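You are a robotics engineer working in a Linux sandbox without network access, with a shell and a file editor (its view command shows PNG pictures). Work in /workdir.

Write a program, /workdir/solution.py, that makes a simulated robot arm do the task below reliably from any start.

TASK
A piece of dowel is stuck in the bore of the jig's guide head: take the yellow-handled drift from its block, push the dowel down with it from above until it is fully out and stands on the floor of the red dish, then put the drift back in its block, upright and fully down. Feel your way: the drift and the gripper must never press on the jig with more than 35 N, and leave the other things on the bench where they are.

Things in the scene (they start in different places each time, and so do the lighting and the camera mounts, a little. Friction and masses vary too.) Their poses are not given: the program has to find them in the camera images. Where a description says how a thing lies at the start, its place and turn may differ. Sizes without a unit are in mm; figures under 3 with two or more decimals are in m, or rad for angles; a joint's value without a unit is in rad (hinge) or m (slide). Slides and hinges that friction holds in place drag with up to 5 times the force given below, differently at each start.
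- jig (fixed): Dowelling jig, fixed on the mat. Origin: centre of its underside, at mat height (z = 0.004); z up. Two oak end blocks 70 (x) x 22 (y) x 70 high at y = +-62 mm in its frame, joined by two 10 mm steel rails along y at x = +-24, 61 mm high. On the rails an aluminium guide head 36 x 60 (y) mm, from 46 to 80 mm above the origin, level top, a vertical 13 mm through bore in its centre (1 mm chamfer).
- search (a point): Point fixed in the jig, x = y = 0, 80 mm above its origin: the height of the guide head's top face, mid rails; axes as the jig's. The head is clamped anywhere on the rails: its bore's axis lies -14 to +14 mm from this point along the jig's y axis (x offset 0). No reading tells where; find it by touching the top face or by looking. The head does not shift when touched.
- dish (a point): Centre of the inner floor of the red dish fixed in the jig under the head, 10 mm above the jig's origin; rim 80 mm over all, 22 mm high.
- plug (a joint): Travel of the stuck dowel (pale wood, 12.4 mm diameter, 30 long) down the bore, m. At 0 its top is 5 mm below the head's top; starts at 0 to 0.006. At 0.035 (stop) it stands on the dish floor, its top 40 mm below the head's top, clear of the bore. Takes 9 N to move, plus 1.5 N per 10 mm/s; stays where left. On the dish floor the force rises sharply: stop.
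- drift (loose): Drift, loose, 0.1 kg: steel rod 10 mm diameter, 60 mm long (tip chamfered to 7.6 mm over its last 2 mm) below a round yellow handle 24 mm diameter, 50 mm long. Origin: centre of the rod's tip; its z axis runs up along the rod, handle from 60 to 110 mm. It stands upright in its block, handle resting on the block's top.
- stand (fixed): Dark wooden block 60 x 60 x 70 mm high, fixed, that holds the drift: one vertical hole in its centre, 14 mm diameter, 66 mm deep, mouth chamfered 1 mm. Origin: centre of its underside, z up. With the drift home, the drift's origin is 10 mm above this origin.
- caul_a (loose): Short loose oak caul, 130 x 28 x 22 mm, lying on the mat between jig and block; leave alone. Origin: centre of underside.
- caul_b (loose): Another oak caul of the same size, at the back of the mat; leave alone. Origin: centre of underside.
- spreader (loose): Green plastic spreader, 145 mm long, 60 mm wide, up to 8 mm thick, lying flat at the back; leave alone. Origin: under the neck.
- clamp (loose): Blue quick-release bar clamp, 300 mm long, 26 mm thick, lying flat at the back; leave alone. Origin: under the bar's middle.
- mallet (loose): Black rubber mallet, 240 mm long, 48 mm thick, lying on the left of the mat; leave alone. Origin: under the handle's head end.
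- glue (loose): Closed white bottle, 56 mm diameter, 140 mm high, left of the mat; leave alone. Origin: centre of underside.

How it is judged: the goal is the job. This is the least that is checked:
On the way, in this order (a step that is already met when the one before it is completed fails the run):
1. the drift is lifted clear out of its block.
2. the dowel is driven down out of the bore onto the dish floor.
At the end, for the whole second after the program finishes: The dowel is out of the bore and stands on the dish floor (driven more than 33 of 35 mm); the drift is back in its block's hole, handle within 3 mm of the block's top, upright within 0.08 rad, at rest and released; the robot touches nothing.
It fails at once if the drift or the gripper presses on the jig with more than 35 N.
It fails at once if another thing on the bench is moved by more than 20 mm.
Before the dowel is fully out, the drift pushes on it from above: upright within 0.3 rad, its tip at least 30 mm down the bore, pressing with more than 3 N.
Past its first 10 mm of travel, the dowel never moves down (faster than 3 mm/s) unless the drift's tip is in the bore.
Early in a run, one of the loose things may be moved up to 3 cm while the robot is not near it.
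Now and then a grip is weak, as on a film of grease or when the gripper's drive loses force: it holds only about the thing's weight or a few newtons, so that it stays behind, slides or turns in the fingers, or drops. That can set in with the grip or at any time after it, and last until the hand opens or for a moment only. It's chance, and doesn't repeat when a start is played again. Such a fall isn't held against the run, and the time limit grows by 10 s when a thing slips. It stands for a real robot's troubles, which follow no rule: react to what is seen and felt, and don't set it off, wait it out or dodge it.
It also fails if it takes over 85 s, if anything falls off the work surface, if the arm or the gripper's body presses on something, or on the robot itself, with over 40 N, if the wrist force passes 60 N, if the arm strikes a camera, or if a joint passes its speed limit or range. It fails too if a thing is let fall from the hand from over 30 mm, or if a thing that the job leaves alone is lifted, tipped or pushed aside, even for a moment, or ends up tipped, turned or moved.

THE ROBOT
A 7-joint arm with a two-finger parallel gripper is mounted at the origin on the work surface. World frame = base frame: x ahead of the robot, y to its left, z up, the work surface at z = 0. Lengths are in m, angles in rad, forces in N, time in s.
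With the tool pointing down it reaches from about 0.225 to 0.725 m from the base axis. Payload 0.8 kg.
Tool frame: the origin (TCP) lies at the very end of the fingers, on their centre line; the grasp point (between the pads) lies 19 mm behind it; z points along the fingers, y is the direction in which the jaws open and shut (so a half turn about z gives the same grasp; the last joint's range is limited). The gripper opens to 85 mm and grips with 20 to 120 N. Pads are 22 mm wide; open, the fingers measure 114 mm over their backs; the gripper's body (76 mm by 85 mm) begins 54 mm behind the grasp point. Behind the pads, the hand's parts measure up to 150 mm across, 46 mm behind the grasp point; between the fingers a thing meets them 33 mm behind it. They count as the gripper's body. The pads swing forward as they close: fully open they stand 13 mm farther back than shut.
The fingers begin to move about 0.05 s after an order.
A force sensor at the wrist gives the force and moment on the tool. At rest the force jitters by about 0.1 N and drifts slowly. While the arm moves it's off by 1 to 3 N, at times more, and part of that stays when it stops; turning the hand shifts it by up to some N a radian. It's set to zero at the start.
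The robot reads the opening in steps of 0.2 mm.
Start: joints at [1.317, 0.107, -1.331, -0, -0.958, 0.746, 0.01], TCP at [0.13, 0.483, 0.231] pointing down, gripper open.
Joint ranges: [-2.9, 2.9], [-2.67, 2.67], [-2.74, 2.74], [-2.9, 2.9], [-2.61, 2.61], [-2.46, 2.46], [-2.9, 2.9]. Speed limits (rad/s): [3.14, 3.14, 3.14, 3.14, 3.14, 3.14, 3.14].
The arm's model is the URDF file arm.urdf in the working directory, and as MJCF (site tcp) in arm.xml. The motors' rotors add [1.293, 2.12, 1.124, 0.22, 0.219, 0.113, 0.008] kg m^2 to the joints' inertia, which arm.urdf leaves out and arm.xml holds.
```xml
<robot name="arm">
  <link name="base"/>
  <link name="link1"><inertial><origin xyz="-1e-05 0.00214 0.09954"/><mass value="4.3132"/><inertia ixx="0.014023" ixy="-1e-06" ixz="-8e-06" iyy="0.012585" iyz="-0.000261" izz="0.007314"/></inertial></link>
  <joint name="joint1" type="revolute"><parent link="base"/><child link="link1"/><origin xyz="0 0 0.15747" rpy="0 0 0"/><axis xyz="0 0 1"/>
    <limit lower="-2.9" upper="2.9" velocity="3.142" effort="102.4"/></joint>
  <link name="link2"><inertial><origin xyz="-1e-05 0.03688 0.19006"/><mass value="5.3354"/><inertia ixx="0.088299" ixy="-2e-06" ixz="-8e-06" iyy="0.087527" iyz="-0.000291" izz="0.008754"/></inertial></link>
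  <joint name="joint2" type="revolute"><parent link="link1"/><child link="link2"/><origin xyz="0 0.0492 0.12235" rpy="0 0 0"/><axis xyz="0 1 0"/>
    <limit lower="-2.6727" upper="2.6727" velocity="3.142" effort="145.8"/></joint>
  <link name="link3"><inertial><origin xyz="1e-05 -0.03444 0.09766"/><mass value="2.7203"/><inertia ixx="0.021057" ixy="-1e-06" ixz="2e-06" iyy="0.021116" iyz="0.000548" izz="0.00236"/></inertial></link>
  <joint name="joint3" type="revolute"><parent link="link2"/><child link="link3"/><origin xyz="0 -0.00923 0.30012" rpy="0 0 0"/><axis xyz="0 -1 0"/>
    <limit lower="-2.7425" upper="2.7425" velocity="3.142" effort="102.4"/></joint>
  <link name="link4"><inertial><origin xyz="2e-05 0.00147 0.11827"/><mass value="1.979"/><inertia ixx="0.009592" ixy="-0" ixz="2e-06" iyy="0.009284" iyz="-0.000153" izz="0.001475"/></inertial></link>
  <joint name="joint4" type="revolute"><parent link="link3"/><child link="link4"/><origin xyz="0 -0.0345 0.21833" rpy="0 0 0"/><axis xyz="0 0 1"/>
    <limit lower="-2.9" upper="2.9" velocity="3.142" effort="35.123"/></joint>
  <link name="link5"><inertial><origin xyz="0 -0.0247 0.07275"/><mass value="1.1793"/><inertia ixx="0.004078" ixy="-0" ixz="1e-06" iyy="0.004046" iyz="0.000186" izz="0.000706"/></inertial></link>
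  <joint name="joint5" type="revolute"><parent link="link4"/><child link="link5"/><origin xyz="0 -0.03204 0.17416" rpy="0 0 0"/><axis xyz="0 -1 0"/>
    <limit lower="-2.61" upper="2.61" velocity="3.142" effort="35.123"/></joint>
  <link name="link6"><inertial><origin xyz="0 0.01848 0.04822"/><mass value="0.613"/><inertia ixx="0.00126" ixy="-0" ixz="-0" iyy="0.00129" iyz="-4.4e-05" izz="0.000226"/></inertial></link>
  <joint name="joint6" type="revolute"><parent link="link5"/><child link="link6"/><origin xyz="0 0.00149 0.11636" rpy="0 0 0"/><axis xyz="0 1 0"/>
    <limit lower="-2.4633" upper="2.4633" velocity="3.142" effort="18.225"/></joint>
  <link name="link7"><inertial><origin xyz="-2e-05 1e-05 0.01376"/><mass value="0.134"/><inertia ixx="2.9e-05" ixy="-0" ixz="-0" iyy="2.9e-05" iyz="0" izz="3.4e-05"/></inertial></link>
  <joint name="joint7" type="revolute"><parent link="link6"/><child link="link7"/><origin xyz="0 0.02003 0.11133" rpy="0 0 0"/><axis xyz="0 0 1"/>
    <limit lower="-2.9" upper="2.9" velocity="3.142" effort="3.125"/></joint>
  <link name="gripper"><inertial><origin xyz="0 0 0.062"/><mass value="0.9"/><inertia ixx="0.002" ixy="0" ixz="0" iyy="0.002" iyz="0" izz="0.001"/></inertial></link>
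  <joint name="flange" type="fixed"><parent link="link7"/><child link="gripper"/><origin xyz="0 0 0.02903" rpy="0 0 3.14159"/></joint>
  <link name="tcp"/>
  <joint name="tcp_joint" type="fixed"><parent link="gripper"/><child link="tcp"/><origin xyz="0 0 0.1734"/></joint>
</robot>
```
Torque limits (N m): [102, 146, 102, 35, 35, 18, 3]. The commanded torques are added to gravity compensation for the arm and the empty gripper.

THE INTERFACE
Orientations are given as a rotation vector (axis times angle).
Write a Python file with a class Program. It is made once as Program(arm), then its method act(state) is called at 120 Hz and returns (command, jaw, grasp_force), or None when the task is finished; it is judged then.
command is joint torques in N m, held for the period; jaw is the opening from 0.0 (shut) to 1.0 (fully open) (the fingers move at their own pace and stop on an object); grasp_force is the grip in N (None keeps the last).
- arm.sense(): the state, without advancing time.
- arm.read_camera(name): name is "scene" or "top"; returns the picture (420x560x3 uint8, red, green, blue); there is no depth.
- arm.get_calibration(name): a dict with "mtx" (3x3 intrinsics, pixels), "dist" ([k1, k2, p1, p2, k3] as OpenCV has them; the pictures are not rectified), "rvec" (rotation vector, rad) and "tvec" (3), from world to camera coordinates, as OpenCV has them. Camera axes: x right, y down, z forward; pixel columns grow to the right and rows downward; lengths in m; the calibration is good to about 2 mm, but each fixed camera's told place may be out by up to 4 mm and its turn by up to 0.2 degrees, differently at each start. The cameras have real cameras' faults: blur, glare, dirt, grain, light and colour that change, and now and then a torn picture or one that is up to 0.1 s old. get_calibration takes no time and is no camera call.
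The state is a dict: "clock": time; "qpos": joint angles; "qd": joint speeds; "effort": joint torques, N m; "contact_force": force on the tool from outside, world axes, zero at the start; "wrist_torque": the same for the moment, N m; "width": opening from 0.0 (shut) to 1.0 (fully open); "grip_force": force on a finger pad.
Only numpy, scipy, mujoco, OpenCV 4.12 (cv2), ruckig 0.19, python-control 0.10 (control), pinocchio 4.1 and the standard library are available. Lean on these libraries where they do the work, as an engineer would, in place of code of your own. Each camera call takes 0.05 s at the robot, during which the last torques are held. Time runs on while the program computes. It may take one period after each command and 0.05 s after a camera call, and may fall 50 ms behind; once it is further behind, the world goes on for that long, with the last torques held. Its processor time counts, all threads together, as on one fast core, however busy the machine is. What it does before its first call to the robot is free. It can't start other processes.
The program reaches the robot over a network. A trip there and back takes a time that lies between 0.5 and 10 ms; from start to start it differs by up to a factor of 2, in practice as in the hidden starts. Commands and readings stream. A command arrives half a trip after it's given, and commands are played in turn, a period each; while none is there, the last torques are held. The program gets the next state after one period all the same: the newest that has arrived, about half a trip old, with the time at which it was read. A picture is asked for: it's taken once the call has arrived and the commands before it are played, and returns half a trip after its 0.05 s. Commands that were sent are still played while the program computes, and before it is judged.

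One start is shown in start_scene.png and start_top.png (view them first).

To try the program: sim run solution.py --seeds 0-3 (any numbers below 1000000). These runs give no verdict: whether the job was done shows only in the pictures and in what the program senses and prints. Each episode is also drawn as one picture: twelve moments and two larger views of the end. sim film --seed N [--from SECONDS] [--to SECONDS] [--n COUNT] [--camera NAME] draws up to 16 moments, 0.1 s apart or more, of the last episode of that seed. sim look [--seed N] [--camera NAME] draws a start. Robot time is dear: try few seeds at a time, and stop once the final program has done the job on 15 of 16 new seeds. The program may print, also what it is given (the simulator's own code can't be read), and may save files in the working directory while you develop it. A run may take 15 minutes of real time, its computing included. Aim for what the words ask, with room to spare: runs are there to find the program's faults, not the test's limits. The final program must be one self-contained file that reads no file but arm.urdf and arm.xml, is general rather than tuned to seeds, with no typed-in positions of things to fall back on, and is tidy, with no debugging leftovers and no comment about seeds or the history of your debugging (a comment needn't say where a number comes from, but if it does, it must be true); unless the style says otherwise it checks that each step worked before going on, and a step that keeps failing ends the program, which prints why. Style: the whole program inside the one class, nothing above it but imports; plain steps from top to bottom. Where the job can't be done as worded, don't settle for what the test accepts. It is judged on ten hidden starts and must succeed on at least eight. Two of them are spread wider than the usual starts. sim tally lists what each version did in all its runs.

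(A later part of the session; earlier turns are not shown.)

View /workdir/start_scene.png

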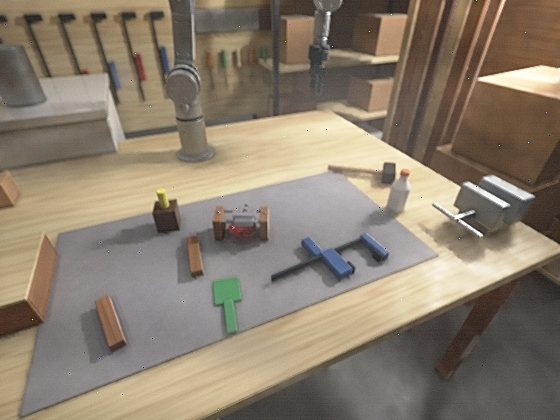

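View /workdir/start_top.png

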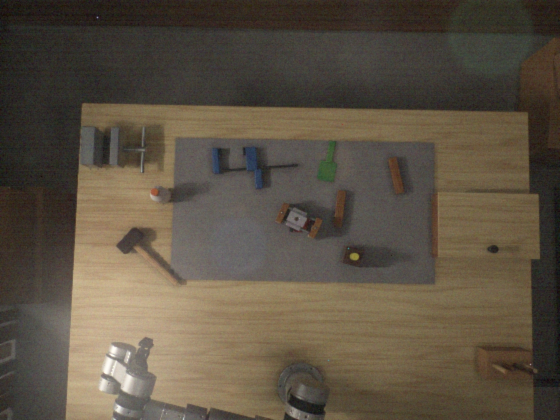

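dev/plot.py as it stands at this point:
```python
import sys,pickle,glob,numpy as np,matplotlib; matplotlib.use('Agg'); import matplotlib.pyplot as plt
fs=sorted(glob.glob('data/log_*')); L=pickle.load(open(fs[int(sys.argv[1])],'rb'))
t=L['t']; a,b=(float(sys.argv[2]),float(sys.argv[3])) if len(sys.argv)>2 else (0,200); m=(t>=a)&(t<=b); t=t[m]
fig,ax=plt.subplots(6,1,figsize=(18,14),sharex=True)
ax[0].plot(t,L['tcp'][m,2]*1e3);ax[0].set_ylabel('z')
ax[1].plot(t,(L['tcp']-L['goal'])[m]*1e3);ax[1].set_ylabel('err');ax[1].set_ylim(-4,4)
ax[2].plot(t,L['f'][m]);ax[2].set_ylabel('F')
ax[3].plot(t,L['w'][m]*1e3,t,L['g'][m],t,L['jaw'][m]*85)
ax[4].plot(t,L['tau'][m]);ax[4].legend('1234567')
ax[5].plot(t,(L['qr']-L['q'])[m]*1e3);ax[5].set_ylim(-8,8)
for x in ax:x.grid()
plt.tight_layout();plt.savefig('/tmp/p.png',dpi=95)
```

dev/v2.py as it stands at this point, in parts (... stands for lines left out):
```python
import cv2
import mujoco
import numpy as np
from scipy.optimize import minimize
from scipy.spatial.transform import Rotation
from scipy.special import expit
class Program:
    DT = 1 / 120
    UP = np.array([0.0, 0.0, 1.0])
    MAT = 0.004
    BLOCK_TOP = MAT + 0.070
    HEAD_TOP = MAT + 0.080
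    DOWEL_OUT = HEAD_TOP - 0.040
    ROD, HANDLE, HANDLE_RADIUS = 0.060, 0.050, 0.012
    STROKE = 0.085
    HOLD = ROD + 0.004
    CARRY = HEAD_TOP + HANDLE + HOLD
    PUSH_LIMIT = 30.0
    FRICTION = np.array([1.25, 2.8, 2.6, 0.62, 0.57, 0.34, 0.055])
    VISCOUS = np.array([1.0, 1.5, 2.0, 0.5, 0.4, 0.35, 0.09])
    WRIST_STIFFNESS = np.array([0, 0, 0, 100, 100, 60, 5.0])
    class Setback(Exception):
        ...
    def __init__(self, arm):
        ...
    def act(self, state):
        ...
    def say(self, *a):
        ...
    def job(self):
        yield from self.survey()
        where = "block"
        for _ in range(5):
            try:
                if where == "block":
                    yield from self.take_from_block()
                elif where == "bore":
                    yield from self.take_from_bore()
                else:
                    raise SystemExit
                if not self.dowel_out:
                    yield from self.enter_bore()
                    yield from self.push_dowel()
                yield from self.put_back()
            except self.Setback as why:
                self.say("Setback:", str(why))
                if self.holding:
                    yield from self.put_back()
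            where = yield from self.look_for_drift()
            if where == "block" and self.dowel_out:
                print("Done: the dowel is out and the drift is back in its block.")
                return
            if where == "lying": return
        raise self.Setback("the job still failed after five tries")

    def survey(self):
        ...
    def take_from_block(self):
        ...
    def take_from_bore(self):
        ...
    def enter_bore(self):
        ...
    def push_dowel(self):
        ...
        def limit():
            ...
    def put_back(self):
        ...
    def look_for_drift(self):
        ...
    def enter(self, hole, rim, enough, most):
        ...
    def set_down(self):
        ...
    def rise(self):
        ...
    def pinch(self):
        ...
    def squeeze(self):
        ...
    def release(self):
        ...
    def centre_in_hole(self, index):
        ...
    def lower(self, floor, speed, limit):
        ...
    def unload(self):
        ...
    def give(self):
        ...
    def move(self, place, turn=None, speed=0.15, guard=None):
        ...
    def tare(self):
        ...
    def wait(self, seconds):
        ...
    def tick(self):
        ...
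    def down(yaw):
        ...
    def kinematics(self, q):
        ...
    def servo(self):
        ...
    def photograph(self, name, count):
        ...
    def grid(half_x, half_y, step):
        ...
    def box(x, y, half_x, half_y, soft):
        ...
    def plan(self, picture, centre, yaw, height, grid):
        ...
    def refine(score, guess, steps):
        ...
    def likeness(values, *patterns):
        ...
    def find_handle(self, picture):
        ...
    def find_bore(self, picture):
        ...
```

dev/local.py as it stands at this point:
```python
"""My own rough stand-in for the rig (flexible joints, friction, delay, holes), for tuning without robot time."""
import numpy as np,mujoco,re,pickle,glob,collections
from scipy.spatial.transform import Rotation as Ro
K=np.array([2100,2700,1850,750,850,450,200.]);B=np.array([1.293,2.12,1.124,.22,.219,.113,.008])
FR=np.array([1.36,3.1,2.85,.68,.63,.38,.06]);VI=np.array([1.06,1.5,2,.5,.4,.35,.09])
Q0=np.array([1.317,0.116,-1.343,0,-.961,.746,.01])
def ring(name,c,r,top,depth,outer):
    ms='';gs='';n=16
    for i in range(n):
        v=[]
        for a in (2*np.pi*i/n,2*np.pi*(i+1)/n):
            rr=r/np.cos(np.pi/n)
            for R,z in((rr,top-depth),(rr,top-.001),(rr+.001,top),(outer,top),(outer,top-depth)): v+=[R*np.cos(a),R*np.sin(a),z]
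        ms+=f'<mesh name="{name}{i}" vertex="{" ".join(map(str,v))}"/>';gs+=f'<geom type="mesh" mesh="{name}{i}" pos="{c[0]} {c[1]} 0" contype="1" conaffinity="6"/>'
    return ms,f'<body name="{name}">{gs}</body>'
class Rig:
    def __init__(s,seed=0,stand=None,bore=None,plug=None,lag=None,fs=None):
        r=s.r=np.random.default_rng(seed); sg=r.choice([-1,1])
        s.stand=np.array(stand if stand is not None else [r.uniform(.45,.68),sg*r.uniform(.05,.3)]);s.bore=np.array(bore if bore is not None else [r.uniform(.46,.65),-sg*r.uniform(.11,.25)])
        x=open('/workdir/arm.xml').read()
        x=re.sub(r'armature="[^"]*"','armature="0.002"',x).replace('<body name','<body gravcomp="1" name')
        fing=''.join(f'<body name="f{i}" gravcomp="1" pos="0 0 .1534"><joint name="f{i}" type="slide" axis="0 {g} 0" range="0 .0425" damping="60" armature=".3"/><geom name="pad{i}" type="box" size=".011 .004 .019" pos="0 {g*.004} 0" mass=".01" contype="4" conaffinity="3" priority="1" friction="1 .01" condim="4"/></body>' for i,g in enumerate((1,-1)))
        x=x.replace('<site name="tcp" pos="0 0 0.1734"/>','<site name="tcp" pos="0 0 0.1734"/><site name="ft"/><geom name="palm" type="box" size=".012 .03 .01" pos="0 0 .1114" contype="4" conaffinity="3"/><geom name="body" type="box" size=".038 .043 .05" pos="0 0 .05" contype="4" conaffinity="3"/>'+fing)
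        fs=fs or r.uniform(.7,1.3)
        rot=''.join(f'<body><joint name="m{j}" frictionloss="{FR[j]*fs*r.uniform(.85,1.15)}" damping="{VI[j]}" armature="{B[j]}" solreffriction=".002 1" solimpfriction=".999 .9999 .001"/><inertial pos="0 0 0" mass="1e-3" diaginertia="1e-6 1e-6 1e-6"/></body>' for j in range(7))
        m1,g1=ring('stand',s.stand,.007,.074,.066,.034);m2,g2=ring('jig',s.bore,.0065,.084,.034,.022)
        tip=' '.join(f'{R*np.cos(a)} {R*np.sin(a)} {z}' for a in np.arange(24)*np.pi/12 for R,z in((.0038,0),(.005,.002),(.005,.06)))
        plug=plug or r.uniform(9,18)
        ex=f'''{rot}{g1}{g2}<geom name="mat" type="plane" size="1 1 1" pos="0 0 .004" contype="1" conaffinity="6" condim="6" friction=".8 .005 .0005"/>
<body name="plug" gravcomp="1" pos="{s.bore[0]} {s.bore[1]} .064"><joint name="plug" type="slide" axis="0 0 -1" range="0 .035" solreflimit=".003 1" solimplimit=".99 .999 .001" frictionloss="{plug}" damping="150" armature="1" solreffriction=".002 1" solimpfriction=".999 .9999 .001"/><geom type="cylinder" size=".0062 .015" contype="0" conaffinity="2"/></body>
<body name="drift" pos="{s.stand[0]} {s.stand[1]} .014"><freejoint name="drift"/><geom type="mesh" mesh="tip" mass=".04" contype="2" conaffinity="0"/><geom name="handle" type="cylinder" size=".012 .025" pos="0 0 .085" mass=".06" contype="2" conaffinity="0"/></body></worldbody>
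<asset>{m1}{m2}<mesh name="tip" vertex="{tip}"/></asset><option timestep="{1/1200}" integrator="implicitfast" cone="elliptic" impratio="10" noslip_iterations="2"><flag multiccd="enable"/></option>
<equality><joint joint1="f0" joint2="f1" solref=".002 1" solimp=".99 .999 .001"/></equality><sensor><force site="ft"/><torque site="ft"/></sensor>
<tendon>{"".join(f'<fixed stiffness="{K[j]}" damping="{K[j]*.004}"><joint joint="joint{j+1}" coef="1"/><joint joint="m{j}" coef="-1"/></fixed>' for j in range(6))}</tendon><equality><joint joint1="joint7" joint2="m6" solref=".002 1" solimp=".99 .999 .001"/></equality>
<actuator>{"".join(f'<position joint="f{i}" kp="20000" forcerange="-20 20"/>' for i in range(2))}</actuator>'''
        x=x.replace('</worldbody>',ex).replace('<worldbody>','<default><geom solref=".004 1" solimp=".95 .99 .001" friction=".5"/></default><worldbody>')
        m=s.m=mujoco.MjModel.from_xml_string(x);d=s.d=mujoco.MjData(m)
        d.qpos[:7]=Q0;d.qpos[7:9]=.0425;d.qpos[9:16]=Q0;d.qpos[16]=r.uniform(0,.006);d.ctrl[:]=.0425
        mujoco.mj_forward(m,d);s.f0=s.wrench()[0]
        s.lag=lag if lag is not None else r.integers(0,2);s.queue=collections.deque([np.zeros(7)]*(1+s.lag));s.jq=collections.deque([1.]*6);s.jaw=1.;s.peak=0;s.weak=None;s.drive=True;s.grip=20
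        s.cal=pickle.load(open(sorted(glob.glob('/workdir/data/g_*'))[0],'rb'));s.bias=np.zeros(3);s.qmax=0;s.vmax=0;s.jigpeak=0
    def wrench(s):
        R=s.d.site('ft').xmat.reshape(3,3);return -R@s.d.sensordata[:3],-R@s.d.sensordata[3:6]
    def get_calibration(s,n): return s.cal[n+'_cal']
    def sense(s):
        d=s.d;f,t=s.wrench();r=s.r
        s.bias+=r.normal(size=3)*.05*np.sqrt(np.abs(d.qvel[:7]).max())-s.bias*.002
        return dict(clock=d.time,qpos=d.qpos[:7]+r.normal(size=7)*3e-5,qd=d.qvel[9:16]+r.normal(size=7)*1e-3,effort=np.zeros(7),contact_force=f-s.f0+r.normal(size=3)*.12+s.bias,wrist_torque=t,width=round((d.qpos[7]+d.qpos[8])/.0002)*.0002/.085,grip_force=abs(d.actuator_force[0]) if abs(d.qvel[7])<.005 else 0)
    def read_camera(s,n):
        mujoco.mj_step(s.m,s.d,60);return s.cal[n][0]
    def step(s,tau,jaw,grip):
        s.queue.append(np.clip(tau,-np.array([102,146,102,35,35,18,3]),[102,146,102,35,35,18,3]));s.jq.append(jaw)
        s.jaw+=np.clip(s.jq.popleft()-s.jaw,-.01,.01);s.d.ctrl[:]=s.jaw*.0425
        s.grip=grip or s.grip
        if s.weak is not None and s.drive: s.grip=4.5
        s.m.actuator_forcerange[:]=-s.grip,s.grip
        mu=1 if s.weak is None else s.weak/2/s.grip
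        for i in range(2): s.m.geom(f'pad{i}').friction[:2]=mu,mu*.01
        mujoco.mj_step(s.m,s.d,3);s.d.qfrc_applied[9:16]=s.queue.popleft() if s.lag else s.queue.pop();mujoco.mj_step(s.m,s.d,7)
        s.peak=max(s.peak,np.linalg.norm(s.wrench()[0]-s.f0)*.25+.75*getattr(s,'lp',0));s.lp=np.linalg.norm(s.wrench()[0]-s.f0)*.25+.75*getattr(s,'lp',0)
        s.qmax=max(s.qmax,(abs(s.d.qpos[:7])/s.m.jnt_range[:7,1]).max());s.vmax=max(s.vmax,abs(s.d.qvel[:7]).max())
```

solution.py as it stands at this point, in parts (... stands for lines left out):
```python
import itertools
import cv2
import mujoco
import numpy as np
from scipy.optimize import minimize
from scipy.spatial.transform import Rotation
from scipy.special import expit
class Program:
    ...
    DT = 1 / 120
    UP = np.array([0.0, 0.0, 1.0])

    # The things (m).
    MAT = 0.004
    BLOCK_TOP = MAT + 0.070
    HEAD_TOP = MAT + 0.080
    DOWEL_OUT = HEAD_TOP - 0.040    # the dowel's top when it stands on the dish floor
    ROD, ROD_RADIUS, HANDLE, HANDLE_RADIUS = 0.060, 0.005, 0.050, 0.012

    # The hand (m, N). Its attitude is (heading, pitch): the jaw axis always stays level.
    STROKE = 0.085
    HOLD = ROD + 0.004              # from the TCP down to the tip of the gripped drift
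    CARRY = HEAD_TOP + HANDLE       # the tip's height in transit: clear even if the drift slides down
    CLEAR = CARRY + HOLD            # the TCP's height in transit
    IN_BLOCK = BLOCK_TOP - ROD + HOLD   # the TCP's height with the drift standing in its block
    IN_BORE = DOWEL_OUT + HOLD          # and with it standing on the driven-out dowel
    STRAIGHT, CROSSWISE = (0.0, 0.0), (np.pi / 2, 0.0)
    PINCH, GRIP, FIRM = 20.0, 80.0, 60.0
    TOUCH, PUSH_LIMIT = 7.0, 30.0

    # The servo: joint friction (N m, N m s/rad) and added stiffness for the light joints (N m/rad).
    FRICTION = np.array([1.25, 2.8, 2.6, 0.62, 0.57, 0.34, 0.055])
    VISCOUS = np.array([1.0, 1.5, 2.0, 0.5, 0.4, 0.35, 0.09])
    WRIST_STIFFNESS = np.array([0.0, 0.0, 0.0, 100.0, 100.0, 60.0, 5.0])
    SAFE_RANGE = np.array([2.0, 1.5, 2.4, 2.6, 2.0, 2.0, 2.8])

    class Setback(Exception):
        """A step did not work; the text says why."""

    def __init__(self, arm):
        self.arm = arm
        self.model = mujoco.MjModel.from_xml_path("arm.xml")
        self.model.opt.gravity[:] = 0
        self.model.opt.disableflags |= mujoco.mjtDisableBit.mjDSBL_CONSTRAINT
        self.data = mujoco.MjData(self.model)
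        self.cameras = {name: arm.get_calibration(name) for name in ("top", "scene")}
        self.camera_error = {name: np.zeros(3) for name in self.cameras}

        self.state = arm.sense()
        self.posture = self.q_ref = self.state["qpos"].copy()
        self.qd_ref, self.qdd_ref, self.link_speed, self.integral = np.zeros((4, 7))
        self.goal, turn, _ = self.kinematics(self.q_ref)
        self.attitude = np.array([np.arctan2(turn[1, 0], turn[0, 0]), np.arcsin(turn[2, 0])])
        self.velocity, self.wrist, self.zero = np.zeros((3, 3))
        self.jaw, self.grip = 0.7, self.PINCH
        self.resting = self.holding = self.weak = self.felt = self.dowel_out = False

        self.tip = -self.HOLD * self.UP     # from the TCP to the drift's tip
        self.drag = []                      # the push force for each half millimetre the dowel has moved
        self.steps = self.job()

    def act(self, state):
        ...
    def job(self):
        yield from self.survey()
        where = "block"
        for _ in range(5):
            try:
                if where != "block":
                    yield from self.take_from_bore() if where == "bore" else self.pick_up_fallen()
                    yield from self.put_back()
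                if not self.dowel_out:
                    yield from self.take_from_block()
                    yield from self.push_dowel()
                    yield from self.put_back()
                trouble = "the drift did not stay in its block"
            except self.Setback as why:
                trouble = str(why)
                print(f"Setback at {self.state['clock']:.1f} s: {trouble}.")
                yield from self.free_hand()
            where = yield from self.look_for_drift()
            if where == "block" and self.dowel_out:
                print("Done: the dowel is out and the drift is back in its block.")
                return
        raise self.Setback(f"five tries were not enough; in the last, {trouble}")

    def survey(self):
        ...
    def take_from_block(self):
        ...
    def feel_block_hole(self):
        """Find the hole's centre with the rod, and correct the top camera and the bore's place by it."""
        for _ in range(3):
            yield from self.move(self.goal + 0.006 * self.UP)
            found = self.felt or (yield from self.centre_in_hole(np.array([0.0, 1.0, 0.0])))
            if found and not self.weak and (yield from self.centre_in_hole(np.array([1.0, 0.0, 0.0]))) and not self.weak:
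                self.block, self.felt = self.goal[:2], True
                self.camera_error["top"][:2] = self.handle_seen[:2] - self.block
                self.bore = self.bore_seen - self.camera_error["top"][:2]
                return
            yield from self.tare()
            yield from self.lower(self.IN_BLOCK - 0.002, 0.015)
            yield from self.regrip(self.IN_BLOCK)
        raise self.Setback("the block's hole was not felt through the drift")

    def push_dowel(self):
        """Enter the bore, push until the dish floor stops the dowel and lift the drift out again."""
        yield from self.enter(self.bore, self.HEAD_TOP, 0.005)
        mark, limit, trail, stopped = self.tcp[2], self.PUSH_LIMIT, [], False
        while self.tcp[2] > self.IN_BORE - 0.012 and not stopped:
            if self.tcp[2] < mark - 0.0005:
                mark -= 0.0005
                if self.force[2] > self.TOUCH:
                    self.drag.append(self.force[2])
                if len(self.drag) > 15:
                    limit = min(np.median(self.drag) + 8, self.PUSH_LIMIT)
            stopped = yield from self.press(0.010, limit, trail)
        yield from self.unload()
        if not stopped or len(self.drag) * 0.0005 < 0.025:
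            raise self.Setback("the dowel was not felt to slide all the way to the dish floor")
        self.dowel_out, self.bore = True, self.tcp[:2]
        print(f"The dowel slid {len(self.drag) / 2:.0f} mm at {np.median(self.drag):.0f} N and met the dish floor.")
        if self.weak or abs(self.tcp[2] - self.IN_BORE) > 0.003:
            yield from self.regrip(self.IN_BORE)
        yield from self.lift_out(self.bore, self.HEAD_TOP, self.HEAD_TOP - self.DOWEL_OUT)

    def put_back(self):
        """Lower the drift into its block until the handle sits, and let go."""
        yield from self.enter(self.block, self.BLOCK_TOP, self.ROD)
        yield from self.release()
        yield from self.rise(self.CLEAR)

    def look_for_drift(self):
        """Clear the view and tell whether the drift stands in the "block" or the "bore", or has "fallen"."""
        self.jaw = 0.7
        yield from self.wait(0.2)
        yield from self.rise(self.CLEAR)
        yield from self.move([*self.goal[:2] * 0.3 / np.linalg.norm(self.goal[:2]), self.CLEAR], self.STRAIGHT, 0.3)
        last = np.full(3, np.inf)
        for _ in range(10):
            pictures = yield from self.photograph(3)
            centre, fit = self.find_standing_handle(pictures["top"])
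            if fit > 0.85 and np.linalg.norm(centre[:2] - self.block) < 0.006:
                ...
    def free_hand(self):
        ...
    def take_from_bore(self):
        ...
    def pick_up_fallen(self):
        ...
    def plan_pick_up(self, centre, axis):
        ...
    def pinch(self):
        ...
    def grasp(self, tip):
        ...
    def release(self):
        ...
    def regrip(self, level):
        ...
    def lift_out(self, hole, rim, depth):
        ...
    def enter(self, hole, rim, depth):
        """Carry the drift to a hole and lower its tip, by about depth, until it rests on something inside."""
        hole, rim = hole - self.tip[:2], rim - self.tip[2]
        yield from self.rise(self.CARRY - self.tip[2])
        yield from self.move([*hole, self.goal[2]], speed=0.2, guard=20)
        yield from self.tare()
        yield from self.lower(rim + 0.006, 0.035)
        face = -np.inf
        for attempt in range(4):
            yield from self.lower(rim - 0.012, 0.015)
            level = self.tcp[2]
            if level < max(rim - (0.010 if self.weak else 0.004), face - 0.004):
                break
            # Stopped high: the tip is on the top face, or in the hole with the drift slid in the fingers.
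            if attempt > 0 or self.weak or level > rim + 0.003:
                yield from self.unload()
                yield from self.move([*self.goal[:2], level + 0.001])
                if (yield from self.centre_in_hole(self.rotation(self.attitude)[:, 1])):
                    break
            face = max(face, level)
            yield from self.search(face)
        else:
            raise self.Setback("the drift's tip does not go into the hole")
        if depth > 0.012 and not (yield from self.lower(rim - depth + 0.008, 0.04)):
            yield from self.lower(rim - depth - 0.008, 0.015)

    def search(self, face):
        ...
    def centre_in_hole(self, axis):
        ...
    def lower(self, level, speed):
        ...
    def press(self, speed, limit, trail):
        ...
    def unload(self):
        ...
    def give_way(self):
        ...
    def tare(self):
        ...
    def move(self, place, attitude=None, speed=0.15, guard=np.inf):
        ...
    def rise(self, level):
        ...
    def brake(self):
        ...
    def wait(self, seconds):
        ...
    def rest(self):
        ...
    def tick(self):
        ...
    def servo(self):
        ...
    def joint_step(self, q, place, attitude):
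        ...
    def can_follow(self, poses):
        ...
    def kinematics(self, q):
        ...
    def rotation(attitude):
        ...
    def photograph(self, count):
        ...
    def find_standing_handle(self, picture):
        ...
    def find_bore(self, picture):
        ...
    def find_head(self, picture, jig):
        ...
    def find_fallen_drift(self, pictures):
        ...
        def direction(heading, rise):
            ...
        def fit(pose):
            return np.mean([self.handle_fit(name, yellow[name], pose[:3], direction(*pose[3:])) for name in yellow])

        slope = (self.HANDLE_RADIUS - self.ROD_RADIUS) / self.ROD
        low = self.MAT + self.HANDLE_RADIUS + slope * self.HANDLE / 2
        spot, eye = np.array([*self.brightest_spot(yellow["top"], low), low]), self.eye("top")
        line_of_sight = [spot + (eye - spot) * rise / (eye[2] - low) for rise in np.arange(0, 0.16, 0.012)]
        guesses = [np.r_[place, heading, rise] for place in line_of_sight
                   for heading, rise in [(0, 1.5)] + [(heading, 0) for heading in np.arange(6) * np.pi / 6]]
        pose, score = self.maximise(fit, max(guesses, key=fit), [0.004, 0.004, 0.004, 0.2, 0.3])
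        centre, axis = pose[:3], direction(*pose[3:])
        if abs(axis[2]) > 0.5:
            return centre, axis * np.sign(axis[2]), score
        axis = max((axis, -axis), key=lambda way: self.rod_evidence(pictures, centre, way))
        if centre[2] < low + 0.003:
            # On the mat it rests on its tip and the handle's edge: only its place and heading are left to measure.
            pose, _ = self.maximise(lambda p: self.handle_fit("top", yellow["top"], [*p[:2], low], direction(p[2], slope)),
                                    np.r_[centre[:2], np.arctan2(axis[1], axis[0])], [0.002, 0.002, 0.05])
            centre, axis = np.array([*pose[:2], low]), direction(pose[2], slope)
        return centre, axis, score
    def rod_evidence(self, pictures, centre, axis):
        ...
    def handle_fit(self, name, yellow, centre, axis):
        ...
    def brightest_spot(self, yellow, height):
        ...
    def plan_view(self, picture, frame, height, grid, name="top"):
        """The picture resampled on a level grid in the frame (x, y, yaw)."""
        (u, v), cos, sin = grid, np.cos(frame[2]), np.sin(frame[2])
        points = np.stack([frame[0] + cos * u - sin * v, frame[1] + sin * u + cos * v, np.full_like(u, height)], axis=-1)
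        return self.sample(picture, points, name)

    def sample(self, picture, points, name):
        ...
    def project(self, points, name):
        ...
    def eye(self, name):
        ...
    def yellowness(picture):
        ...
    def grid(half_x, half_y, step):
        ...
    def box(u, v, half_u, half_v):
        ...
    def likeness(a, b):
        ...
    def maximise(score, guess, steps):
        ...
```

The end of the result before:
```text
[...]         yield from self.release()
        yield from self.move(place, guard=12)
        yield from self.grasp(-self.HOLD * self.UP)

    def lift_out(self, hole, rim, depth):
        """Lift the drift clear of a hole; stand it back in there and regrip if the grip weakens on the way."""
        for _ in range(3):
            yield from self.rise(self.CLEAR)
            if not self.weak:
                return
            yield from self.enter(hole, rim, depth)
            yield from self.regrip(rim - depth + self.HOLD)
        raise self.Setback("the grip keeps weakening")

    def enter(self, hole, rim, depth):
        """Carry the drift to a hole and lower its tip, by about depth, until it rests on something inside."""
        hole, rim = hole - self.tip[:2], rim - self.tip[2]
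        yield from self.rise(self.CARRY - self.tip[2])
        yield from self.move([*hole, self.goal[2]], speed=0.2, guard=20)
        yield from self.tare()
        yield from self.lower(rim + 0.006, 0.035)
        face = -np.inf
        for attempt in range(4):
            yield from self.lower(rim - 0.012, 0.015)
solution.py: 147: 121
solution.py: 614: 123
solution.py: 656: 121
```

```bash
cd /workdir; python - <<'E'
s=open('solution.py').read()
def rep(a,b):
    global s
    assert s.count(a)==1,(s.count(a),a); s=s.replace(a,b)
a=s.index('    def push_dowel(');b=s.index('    def put_back')
s=s[:a]+'''    def push_dowel(self):
        """Enter the bore, push until the dish floor stops the dowel and lift the drift out again."""
        yield from self.enter(self.bore, self.HEAD_TOP, 0.005)
        for _ in range(2):
            stopped = yield from self.drive()
            if stopped and len(self.drag) * self.DRAG_STEP < 0.025:
                raise self.Setback("the dowel was not felt to slide all the way to the dish floor")
            if self.weak or abs(self.tcp[2] - self.IN_BORE) > 0.003:
                yield from self.regrip(self.IN_BORE)
            if stopped:
                break
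        else:
            raise self.Setback("the dish floor was not felt under the dowel")
        self.dowel_out, self.bore = True, self.tcp[:2]
        print(f"The dowel slid {len(self.drag) * self.DRAG_STEP * 1000:.0f} mm at {np.median(self.drag):.0f} N "
              "and met the dish floor.")
        yield from self.lift_out(self.bore, self.HEAD_TOP, self.HEAD_TOP - self.DOWEL_OUT)

    def drive(self):
        """Push down with a little more than the dowel's drag. True if stopped before the fingers near the jig."""
        mark, limit, trail, stopped = self.tcp[2], self.PUSH_LIMIT, [], False
        while self.tcp[2] > self.HEAD_TOP + 0.003 and not stopped:
            if self.tcp[2] < mark - self.DRAG_STEP:
                mark -= self.DRAG_STEP
                if self.force[2] > self.TOUCH:
                    self.drag.append(self.force[2])
            if len(self.drag) > 15:
                limit = min(np.median(self.drag) + 8, self.PUSH_LIMIT)
            stopped = yield from self.press(0.010, limit, trail)
        yield from self.unload()
        return stopped

'''+s[b:]
a=s.index('    STROKE = 0.085');b=s.index('    # The servo')
s=s[:a]+'''    STROKE = 0.085
    HOLD = ROD + 0.004                      # from the TCP down to the tip of the gripped drift
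    SLIDE_UP = 0.018                        # how far a weakly held drift can be pushed up into the hand
    CARRY = HEAD_TOP + HANDLE               # the tip's height in transit: clear even if the drift slides down
    CLEAR = CARRY + HOLD                    # the TCP's height in transit,
    IN_BLOCK = BLOCK_TOP - ROD + HOLD       # with the drift standing in its block,
    IN_BORE = DOWEL_OUT + HOLD              # and with it standing on the driven-out dowel
    STRAIGHT, CROSSWISE = (0.0, 0.0), (np.pi / 2, 0.0)
    PINCH, GRIP, FIRM = 20.0, 80.0, 60.0    # pad forces: to centre, to hold, and the least of a sound grip
    TOUCH, PUSH_LIMIT = 7.0, 30.0           # the most downward force while feeling and while pushing
    DRAG_STEP = 0.0005

'''+s[b:]
rep("DOWEL_OUT = HEAD_TOP - 0.040    #","DOWEL_OUT = HEAD_TOP - 0.040            #")
rep("for each half millimetre the dowel has moved","for each DRAG_STEP the dowel has moved")
rep('''                if where != "block":
                    yield from self.take_from_bore() if where == "bore" else self.pick_up_fallen()
                    yield from self.put_back()
''','''                if where == "bore":
                    yield from self.take_from_bore()
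                    yield from self.put_back()
                if where == "fallen":
                    yield from self.pick_up_fallen()
                    yield from self.put_back()
''')
rep('''            found = self.felt or (yield from self.centre_in_hole(np.array([0.0, 1.0, 0.0])))
            if found and not self.weak and (yield from self.centre_in_hole(np.array([1.0, 0.0, 0.0]))) and not self.weak:
''','''            pad_axis, jaw_axis, _ = self.rotation(self.attitude).T
            found = self.felt or (yield from self.centre_in_hole(jaw_axis))
            found = found and not self.weak and (yield from self.centre_in_hole(pad_axis))
            if found and not self.weak:
''')
rep('''            yield from self.lower(rim - 0.012, 0.015)
            level = self.tcp[2]
            if level < max(rim - (0.010 if self.weak else 0.004), face - 0.004):
''','''            inside = max(rim - self.SLIDE_UP if self.weak else rim, face) - 0.004
            yield from self.lower(inside - 0.008, 0.015)
            level = self.tcp[2]
            if level < inside:
''')
rep('''            pose, _ = self.maximise(lambda p: self.handle_fit("top", yellow["top"], [*p[:2], low], direction(p[2], slope)),
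                                    np.r_[centre[:2], np.arctan2(axis[1], axis[0])], [0.002, 0.002, 0.05])
''','''            pose, _ = self.maximise(
                lambda p: self.handle_fit("top", yellow["top"], [*p[:2], low], direction(p[2], slope)),
                np.r_[centre[:2], np.arctan2(axis[1], axis[0])], [0.002, 0.002, 0.05])
''')
rep('''        points = np.stack([frame[0] + cos * u - sin * v, frame[1] + sin * u + cos * v, np.full_like(u, height)], axis=-1)
''','''        points = np.dstack([frame[0] + cos * u - sin * v, frame[1] + sin * u + cos * v, np.full_like(u, height)])
''')
rep("    SAFE_RANGE = np.array([2.0, 1.5, 2.4, 2.6, 2.0, 2.0, 2.8])\n","    SAFE_RANGE = np.array([2.0, 1.5, 2.4, 2.6, 2.0, 2.0, 2.8])      # rad, for planned poses\n")
open('solution.py','w').write(s)
E
awk 'length>120{print FNR": "length}' solution.py; sed -i 's/size=".012 .03 .01" pos="0 0 .1114"/size=".012 .03 .01" pos="0 0 .1004"/; s/size=".038 .043 .05" pos="0 0 .05"/size=".038 .043 .05" pos="0 0 .045"/' dev/local.py
export OMP_NUM_THREADS=1 OPENBLAS_NUM_THREADS=1; python dev/ltest.py "[(i+200,(t,*k)) for i,(t,k) in enumerate((t,k) for t in np.arange(13.2,30,1.1).round(1).tolist() for k in [(.25,.85,1),(99,2.5,0),(99,2,1)])]+[(i,None,5.) for i in range(8)]" > /tmp/o.txt; grep -c ok=True /tmp/o.txt; grep -v ok=True /tmp/o.txt; grep -o ' t=[0-9.]*' /tmp/o.txt | sort | tail -4; grep -o 'jig=[0-9]*' /tmp/o.txt | sort -t= -k2 -n | tail -2;grep -o 'peak=[0-9]*' /tmp/o.txt | sort -t= -k2 -n | tail -2
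cat solution.py dev/tail.py dev/slacktail.py > dev/run.py; sim run dev/run.py --seeds 13 | grep -v -e printed
```

```text
56
 t=45.3
 t=45.5
 t=45.6
 t=46.7
jig=9
jig=9
peak=28
peak=94
seed 13: ran (44.26 s, 0.51 s of it while the program computed)
  peaks (forces smoothed over 0.04 s; joint_speed as a share of its limit): {'wrist_N': 23.68, 'joint_speed': 0.65}
    HARNESS slack 20.325
    The drift is not held firmly: gripping it anew.
    The dowel slid 32 mm at 13 N and met the dish floor.
    Done: the dowel is out and the drift is back in its block.
    /workdir/data/log_1799217496.975.pkl
seed 13 drawn, picture: /workdir/pics/film_47_13.png
1 run
```

```bash
cd /workdir; L=$(grep peak=94 /tmp/o.txt); echo $L; S=$(echo $L | cut -d' ' -f2); A=$(echo $L | grep -o '([^)]*)'); export OMP_NUM_THREADS=1; python dev/ltest.py "[($S,$A,1.2,True)]" v; python dev/plot.py 0 12 40
```

View /tmp/p.png

```text
seed 221 (20.9, 0.25, 0.85, 1) ok=True t=40.6 peak=94.5 jig=5 q=0.71 v=2.16 berr=[ 1.7 -0.2] drift=[ 0.51 -0.277 0.014]
seed 221 (20.9, 0.25, 0.85, 1) ok=True t=40.6 peak=94.5 jig=5 q=0.71 v=2.16 berr=[ 1.7 -0.2] drift=[ 0.51  -0.277  0.014]
    The drift is not held firmly: gripping it anew.
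    The dowel slid 30 mm at 13 N and met the dish floor.
```

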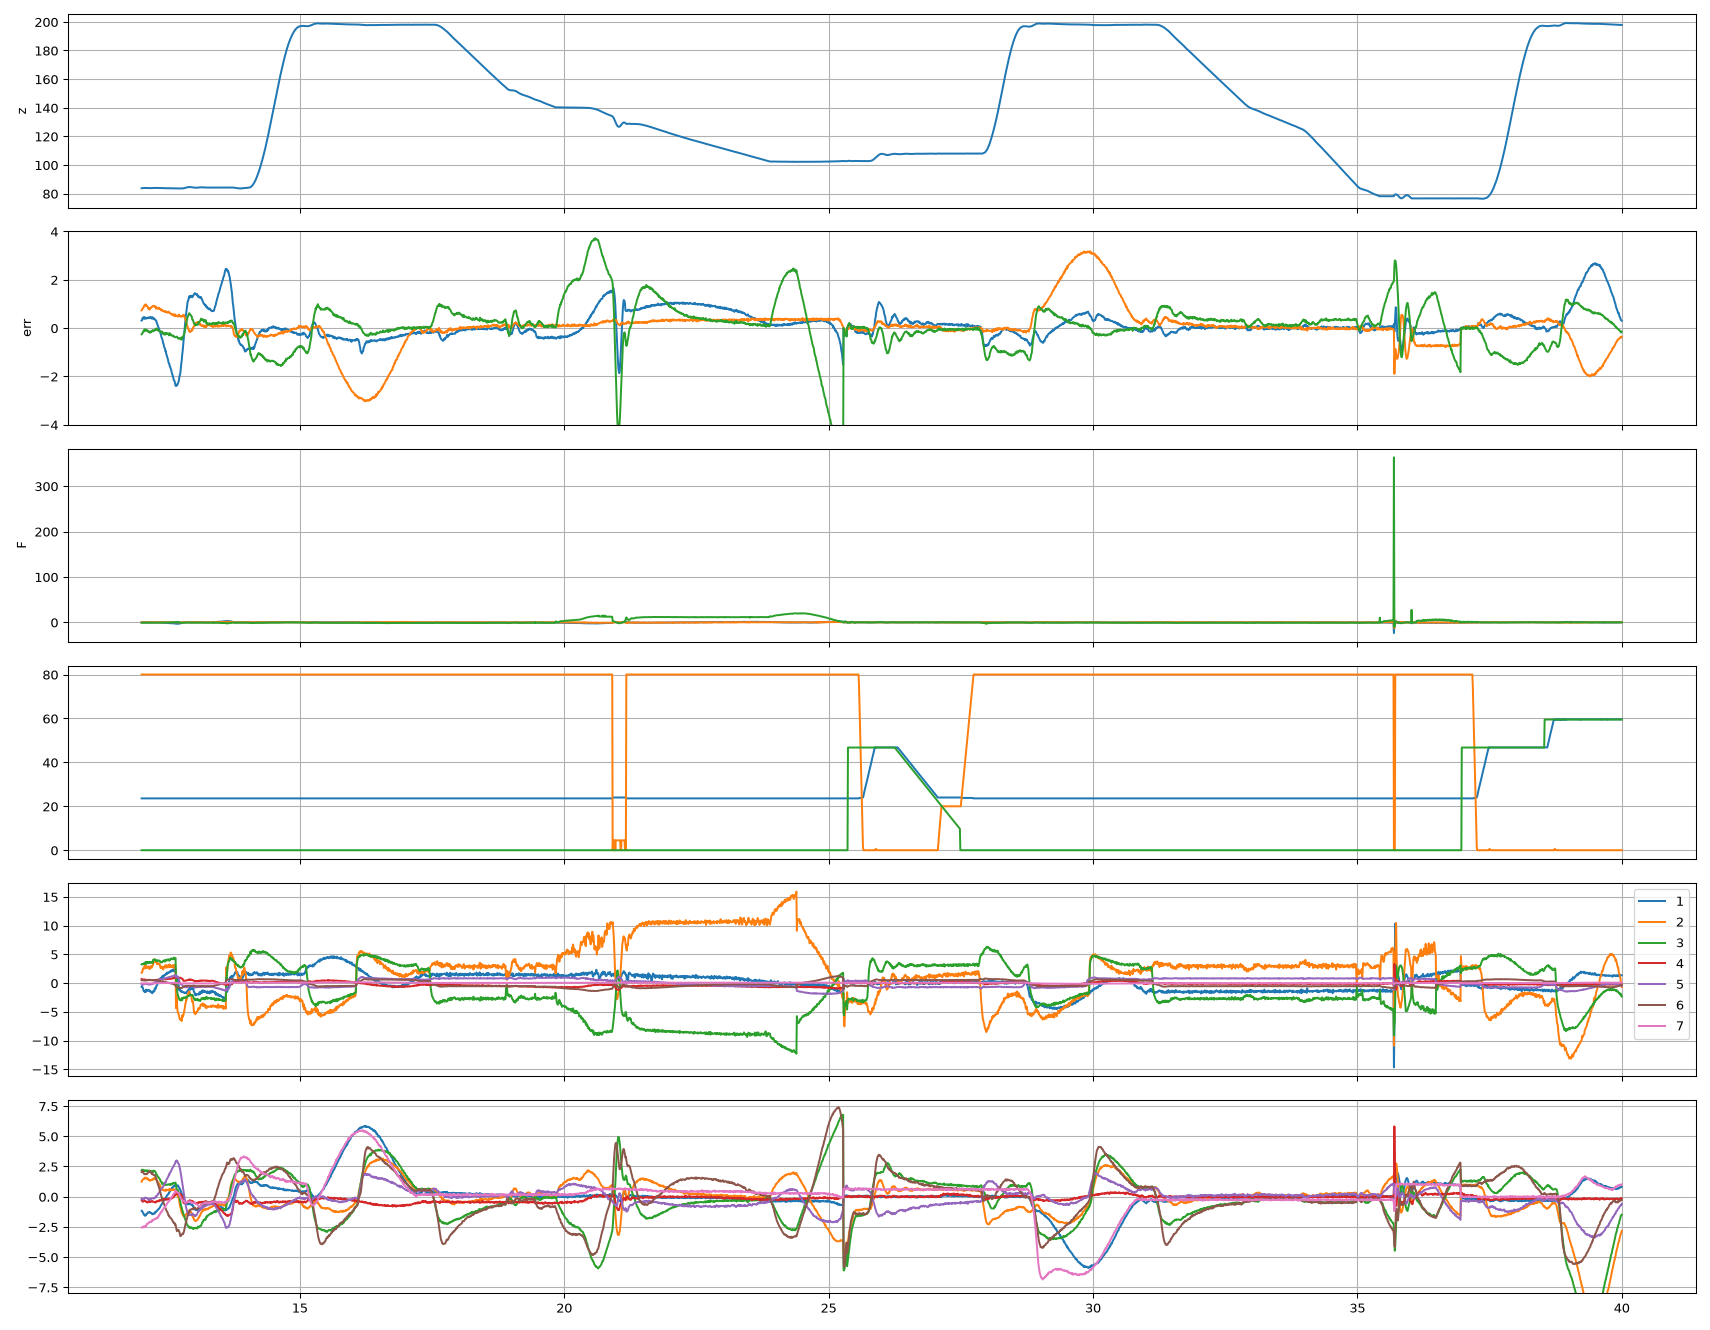

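```bash
cd /workdir; sim run solution.py --seeds 5000-5007 | grep -v -e printed
```

```text
seed 5000: ran (41.16 s, 0.23 s of it while the program computed)
  peaks (forces smoothed over 0.04 s; joint_speed as a share of its limit): {'wrist_N': 20.9, 'joint_speed': 0.65}
    The grip is weak: gripping anew.
    The grip is weak: gripping anew.
    The dowel slid 29 mm at 13 N and met the dish floor.
    Done: the dowel is out and the drift is back in its block.
seed 5001: ran (36.21 s, 0.21 s of it while the program computed)
  peaks (forces smoothed over 0.04 s; joint_speed as a share of its limit): {'wrist_N': 20.81, 'joint_speed': 0.65}
    The dowel slid 32 mm at 13 N and met the dish floor.
    Done: the dowel is out and the drift is back in its block.
seed 5002: ran (39.62 s, 0.25 s of it while the program computed)
  peaks (forces smoothed over 0.04 s; joint_speed as a share of its limit): {'wrist_N': 21.07, 'joint_speed': 0.65}
    The dowel slid 30 mm at 14 N and met the dish floor.
    Done: the dowel is out and the drift is back in its block.
seed 5003: ran (36.07 s, 0.33 s of it while the program computed)
  peaks (forces smoothed over 0.04 s; joint_speed as a share of its limit): {'wrist_N': 20.94, 'joint_speed': 0.65}
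    The dowel slid 32 mm at 14 N and met the dish floor.
    Done: the dowel is out and the drift is back in its block.
seed 5004: ran (38.61 s, 0.3 s of it while the program computed)
  peaks (forces smoothed over 0.04 s; joint_speed as a share of its limit): {'wrist_N': 20.86, 'joint_speed': 0.65}
    The dowel slid 30 mm at 14 N and met the dish floor.
    Done: the dowel is out and the drift is back in its block.
seed 5005: ran (37.24 s, 0.25 s of it while the program computed)
  peaks (forces smoothed over 0.04 s; joint_speed as a share of its limit): {'wrist_N': 18.76, 'joint_speed': 0.65}
    The dowel slid 34 mm at 11 N and met the dish floor.
    Done: the dowel is out and the drift is back in its block.
seed 5006: ran (37.36 s, 0.27 s of it while the program computed)
  peaks (forces smoothed over 0.04 s; joint_speed as a share of its limit): {'wrist_N': 21.19, 'joint_speed': 0.66}
    The dowel slid 34 mm at 14 N and met the dish floor.
    Done: the dowel is out and the drift is back in its block.
seed 5007: ran (36.91 s, 0.23 s of it while the program computed)
  peaks (forces smoothed over 0.04 s; joint_speed as a share of its limit): {'wrist_N': 20.95, 'joint_speed': 0.66}
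    The dowel slid 32 mm at 14 N and met the dish floor.
    Done: the dowel is out and the drift is back in its block.
seed 5000 drawn, picture: /workdir/pics/film_55_5000.png
seed 5001 drawn, picture: /workdir/pics/film_55_5001.png
seed 5002 drawn, picture: /workdir/pics/film_55_5002.png
seed 5003 drawn, picture: /workdir/pics/film_55_5003.png
seed 5004 drawn, picture: /workdir/pics/film_55_5004.png
seed 5005 drawn, picture: /workdir/pics/film_55_5005.png
seed 5006 drawn, picture: /workdir/pics/film_55_5006.png
seed 5007 drawn, picture: /workdir/pics/film_55_5007.png
8 run
```

```bash
cd /workdir; sim run solution.py --seeds 5008-5015 | grep -v -e printed; sim tally
```

View /workdir/pics/film_55_5000.png

```text
seed 5008: ran (38.04 s, 0.26 s of it while the program computed)
  peaks (forces smoothed over 0.04 s; joint_speed as a share of its limit): {'wrist_N': 21.09, 'joint_speed': 0.76}
    The dowel slid 33 mm at 13 N and met the dish floor.
    Done: the dowel is out and the drift is back in its block.
seed 5009: ran (35.54 s, 0.14 s of it while the program computed)
  peaks (forces smoothed over 0.04 s; joint_speed as a share of its limit): {'wrist_N': 20.85, 'joint_speed': 0.65}
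    The dowel slid 34 mm at 13 N and met the dish floor.
    Done: the dowel is out and the drift is back in its block.
seed 5010: ran (35.14 s, 0.27 s of it while the program computed)
  peaks (forces smoothed over 0.04 s; joint_speed as a share of its limit): {'wrist_N': 21.7, 'joint_speed': 0.65}
    The dowel slid 32 mm at 14 N and met the dish floor.
    Done: the dowel is out and the drift is back in its block.
seed 5011: ran (37.35 s, 0.23 s of it while the program computed)
  peaks (forces smoothed over 0.04 s; joint_speed as a share of its limit): {'wrist_N': 20.93, 'joint_speed': 0.65}
    The dowel slid 29 mm at 14 N and met the dish floor.
    Done: the dowel is out and the drift is back in its block.
seed 5012: ran (38.52 s, 0.22 s of it while the program computed)
  peaks (forces smoothed over 0.04 s; joint_speed as a share of its limit): {'wrist_N': 21.11, 'joint_speed': 0.65}
    The grip is weak: gripping anew.
    The dowel slid 33 mm at 14 N and met the dish floor.
    Done: the dowel is out and the drift is back in its block.
seed 5013: ran (35.13 s, 0.3 s of it while the program computed)
  peaks (forces smoothed over 0.04 s; joint_speed as a share of its limit): {'wrist_N': 20.95, 'joint_speed': 0.7}
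    The dowel slid 30 mm at 13 N and met the dish floor.
    Done: the dowel is out and the drift is back in its block.
seed 5014: ran (35.69 s, 0.29 s of it while the program computed)
  peaks (forces smoothed over 0.04 s; joint_speed as a share of its limit): {'wrist_N': 21.02, 'joint_speed': 0.66}
    The dowel slid 32 mm at 13 N and met the dish floor.
    Done: the dowel is out and the drift is back in its block.
seed 5015: ran (36.29 s, 0.22 s of it while the program computed)
  peaks (forces smoothed over 0.04 s; joint_speed as a share of its limit): {'wrist_N': 18.87, 'joint_speed': 0.65}
    The dowel slid 34 mm at 12 N and met the dish floor.
    Done: the dowel is out and the drift is back in its block.
seed 5008 drawn, picture: /workdir/pics/film_63_5008.png
seed 5009 drawn, picture: /workdir/pics/film_63_5009.png
seed 5010 drawn, picture: /workdir/pics/film_63_5010.png
seed 5011 drawn, picture: /workdir/pics/film_63_5011.png
seed 5012 drawn, picture: /workdir/pics/film_63_5012.png
seed 5013 drawn, picture: /workdir/pics/film_63_5013.png
seed 5014 drawn, picture: /workdir/pics/film_63_5014.png
seed 5015 drawn, picture: /workdir/pics/film_63_5015.png
8 run
versions 1-2: 16 runs
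version 3, dev/run.py: 1 runs, on seeds 0; peak wrist force 3 N, highest fall 0 mm, largest shift of a thing to be left alone 0 mm
version 4, dev/run.py: 1 runs, on seeds 0; peak wrist force 33 N, highest fall 0 mm, largest shift of a thing to be left alone 0 mm
version 5, dev/run.py: 1 runs, on seeds 1; peak wrist force 21 N, highest fall 0 mm, largest shift of a thing to be left alone 0 mm
version 6, dev/run.py: 8 runs, on seeds 2-9; peak wrist force 31 N, highest fall 0 mm, largest shift of a thing to be left alone 0 mm
version 7, dev/run.py: 4 runs, on seeds 2-5; peak wrist force 8 N, highest fall 195 mm, largest shift of a thing to be left alone 12 mm
version 8, dev/run.py: 4 runs, on seeds 2-5; peak wrist force 0 N, highest fall 0 mm, largest shift of a thing to be left alone 0 mm
version 9, dev/run.py: 4 runs, on seeds 2-5; peak wrist force 21 N, highest fall 177 mm, largest shift of a thing to be left alone 12 mm
version 10, dev/run.py: 2 runs, on seeds 10-11; peak wrist force 21 N, highest fall 0 mm, largest shift of a thing to be left alone 0 mm
version 11, dev/run.py: 4 runs, on seeds 3-6; peak wrist force 22 N, highest fall 89 mm, largest shift of a thing to be left alone 11 mm
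version 12, dev/run.py: 1 runs, on seeds 12; peak wrist force 22 N, highest fall 7 mm, largest shift of a thing to be left alone 0 mm
version 13, dev/run.py: 1 runs, on seeds 13; peak wrist force 24 N, highest fall 0 mm, largest shift of a thing to be left alone 0 mm
version 14, solution.py as it stands: 16 runs, on seeds 5000-5015; peak wrist force 22 N, highest fall 0 mm, largest shift of a thing to be left alone 0 mm
```

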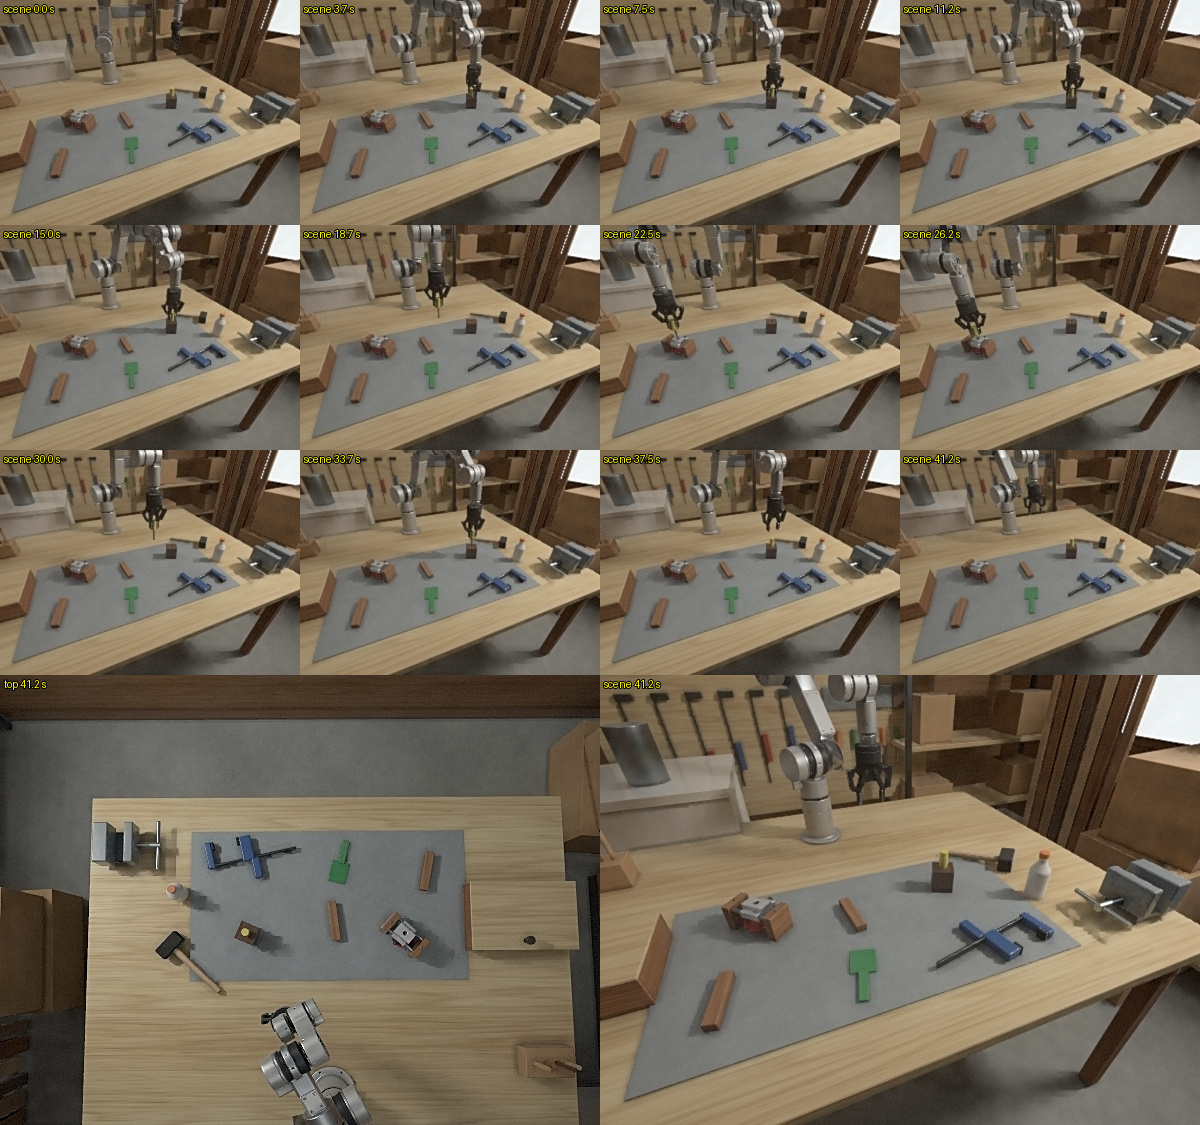

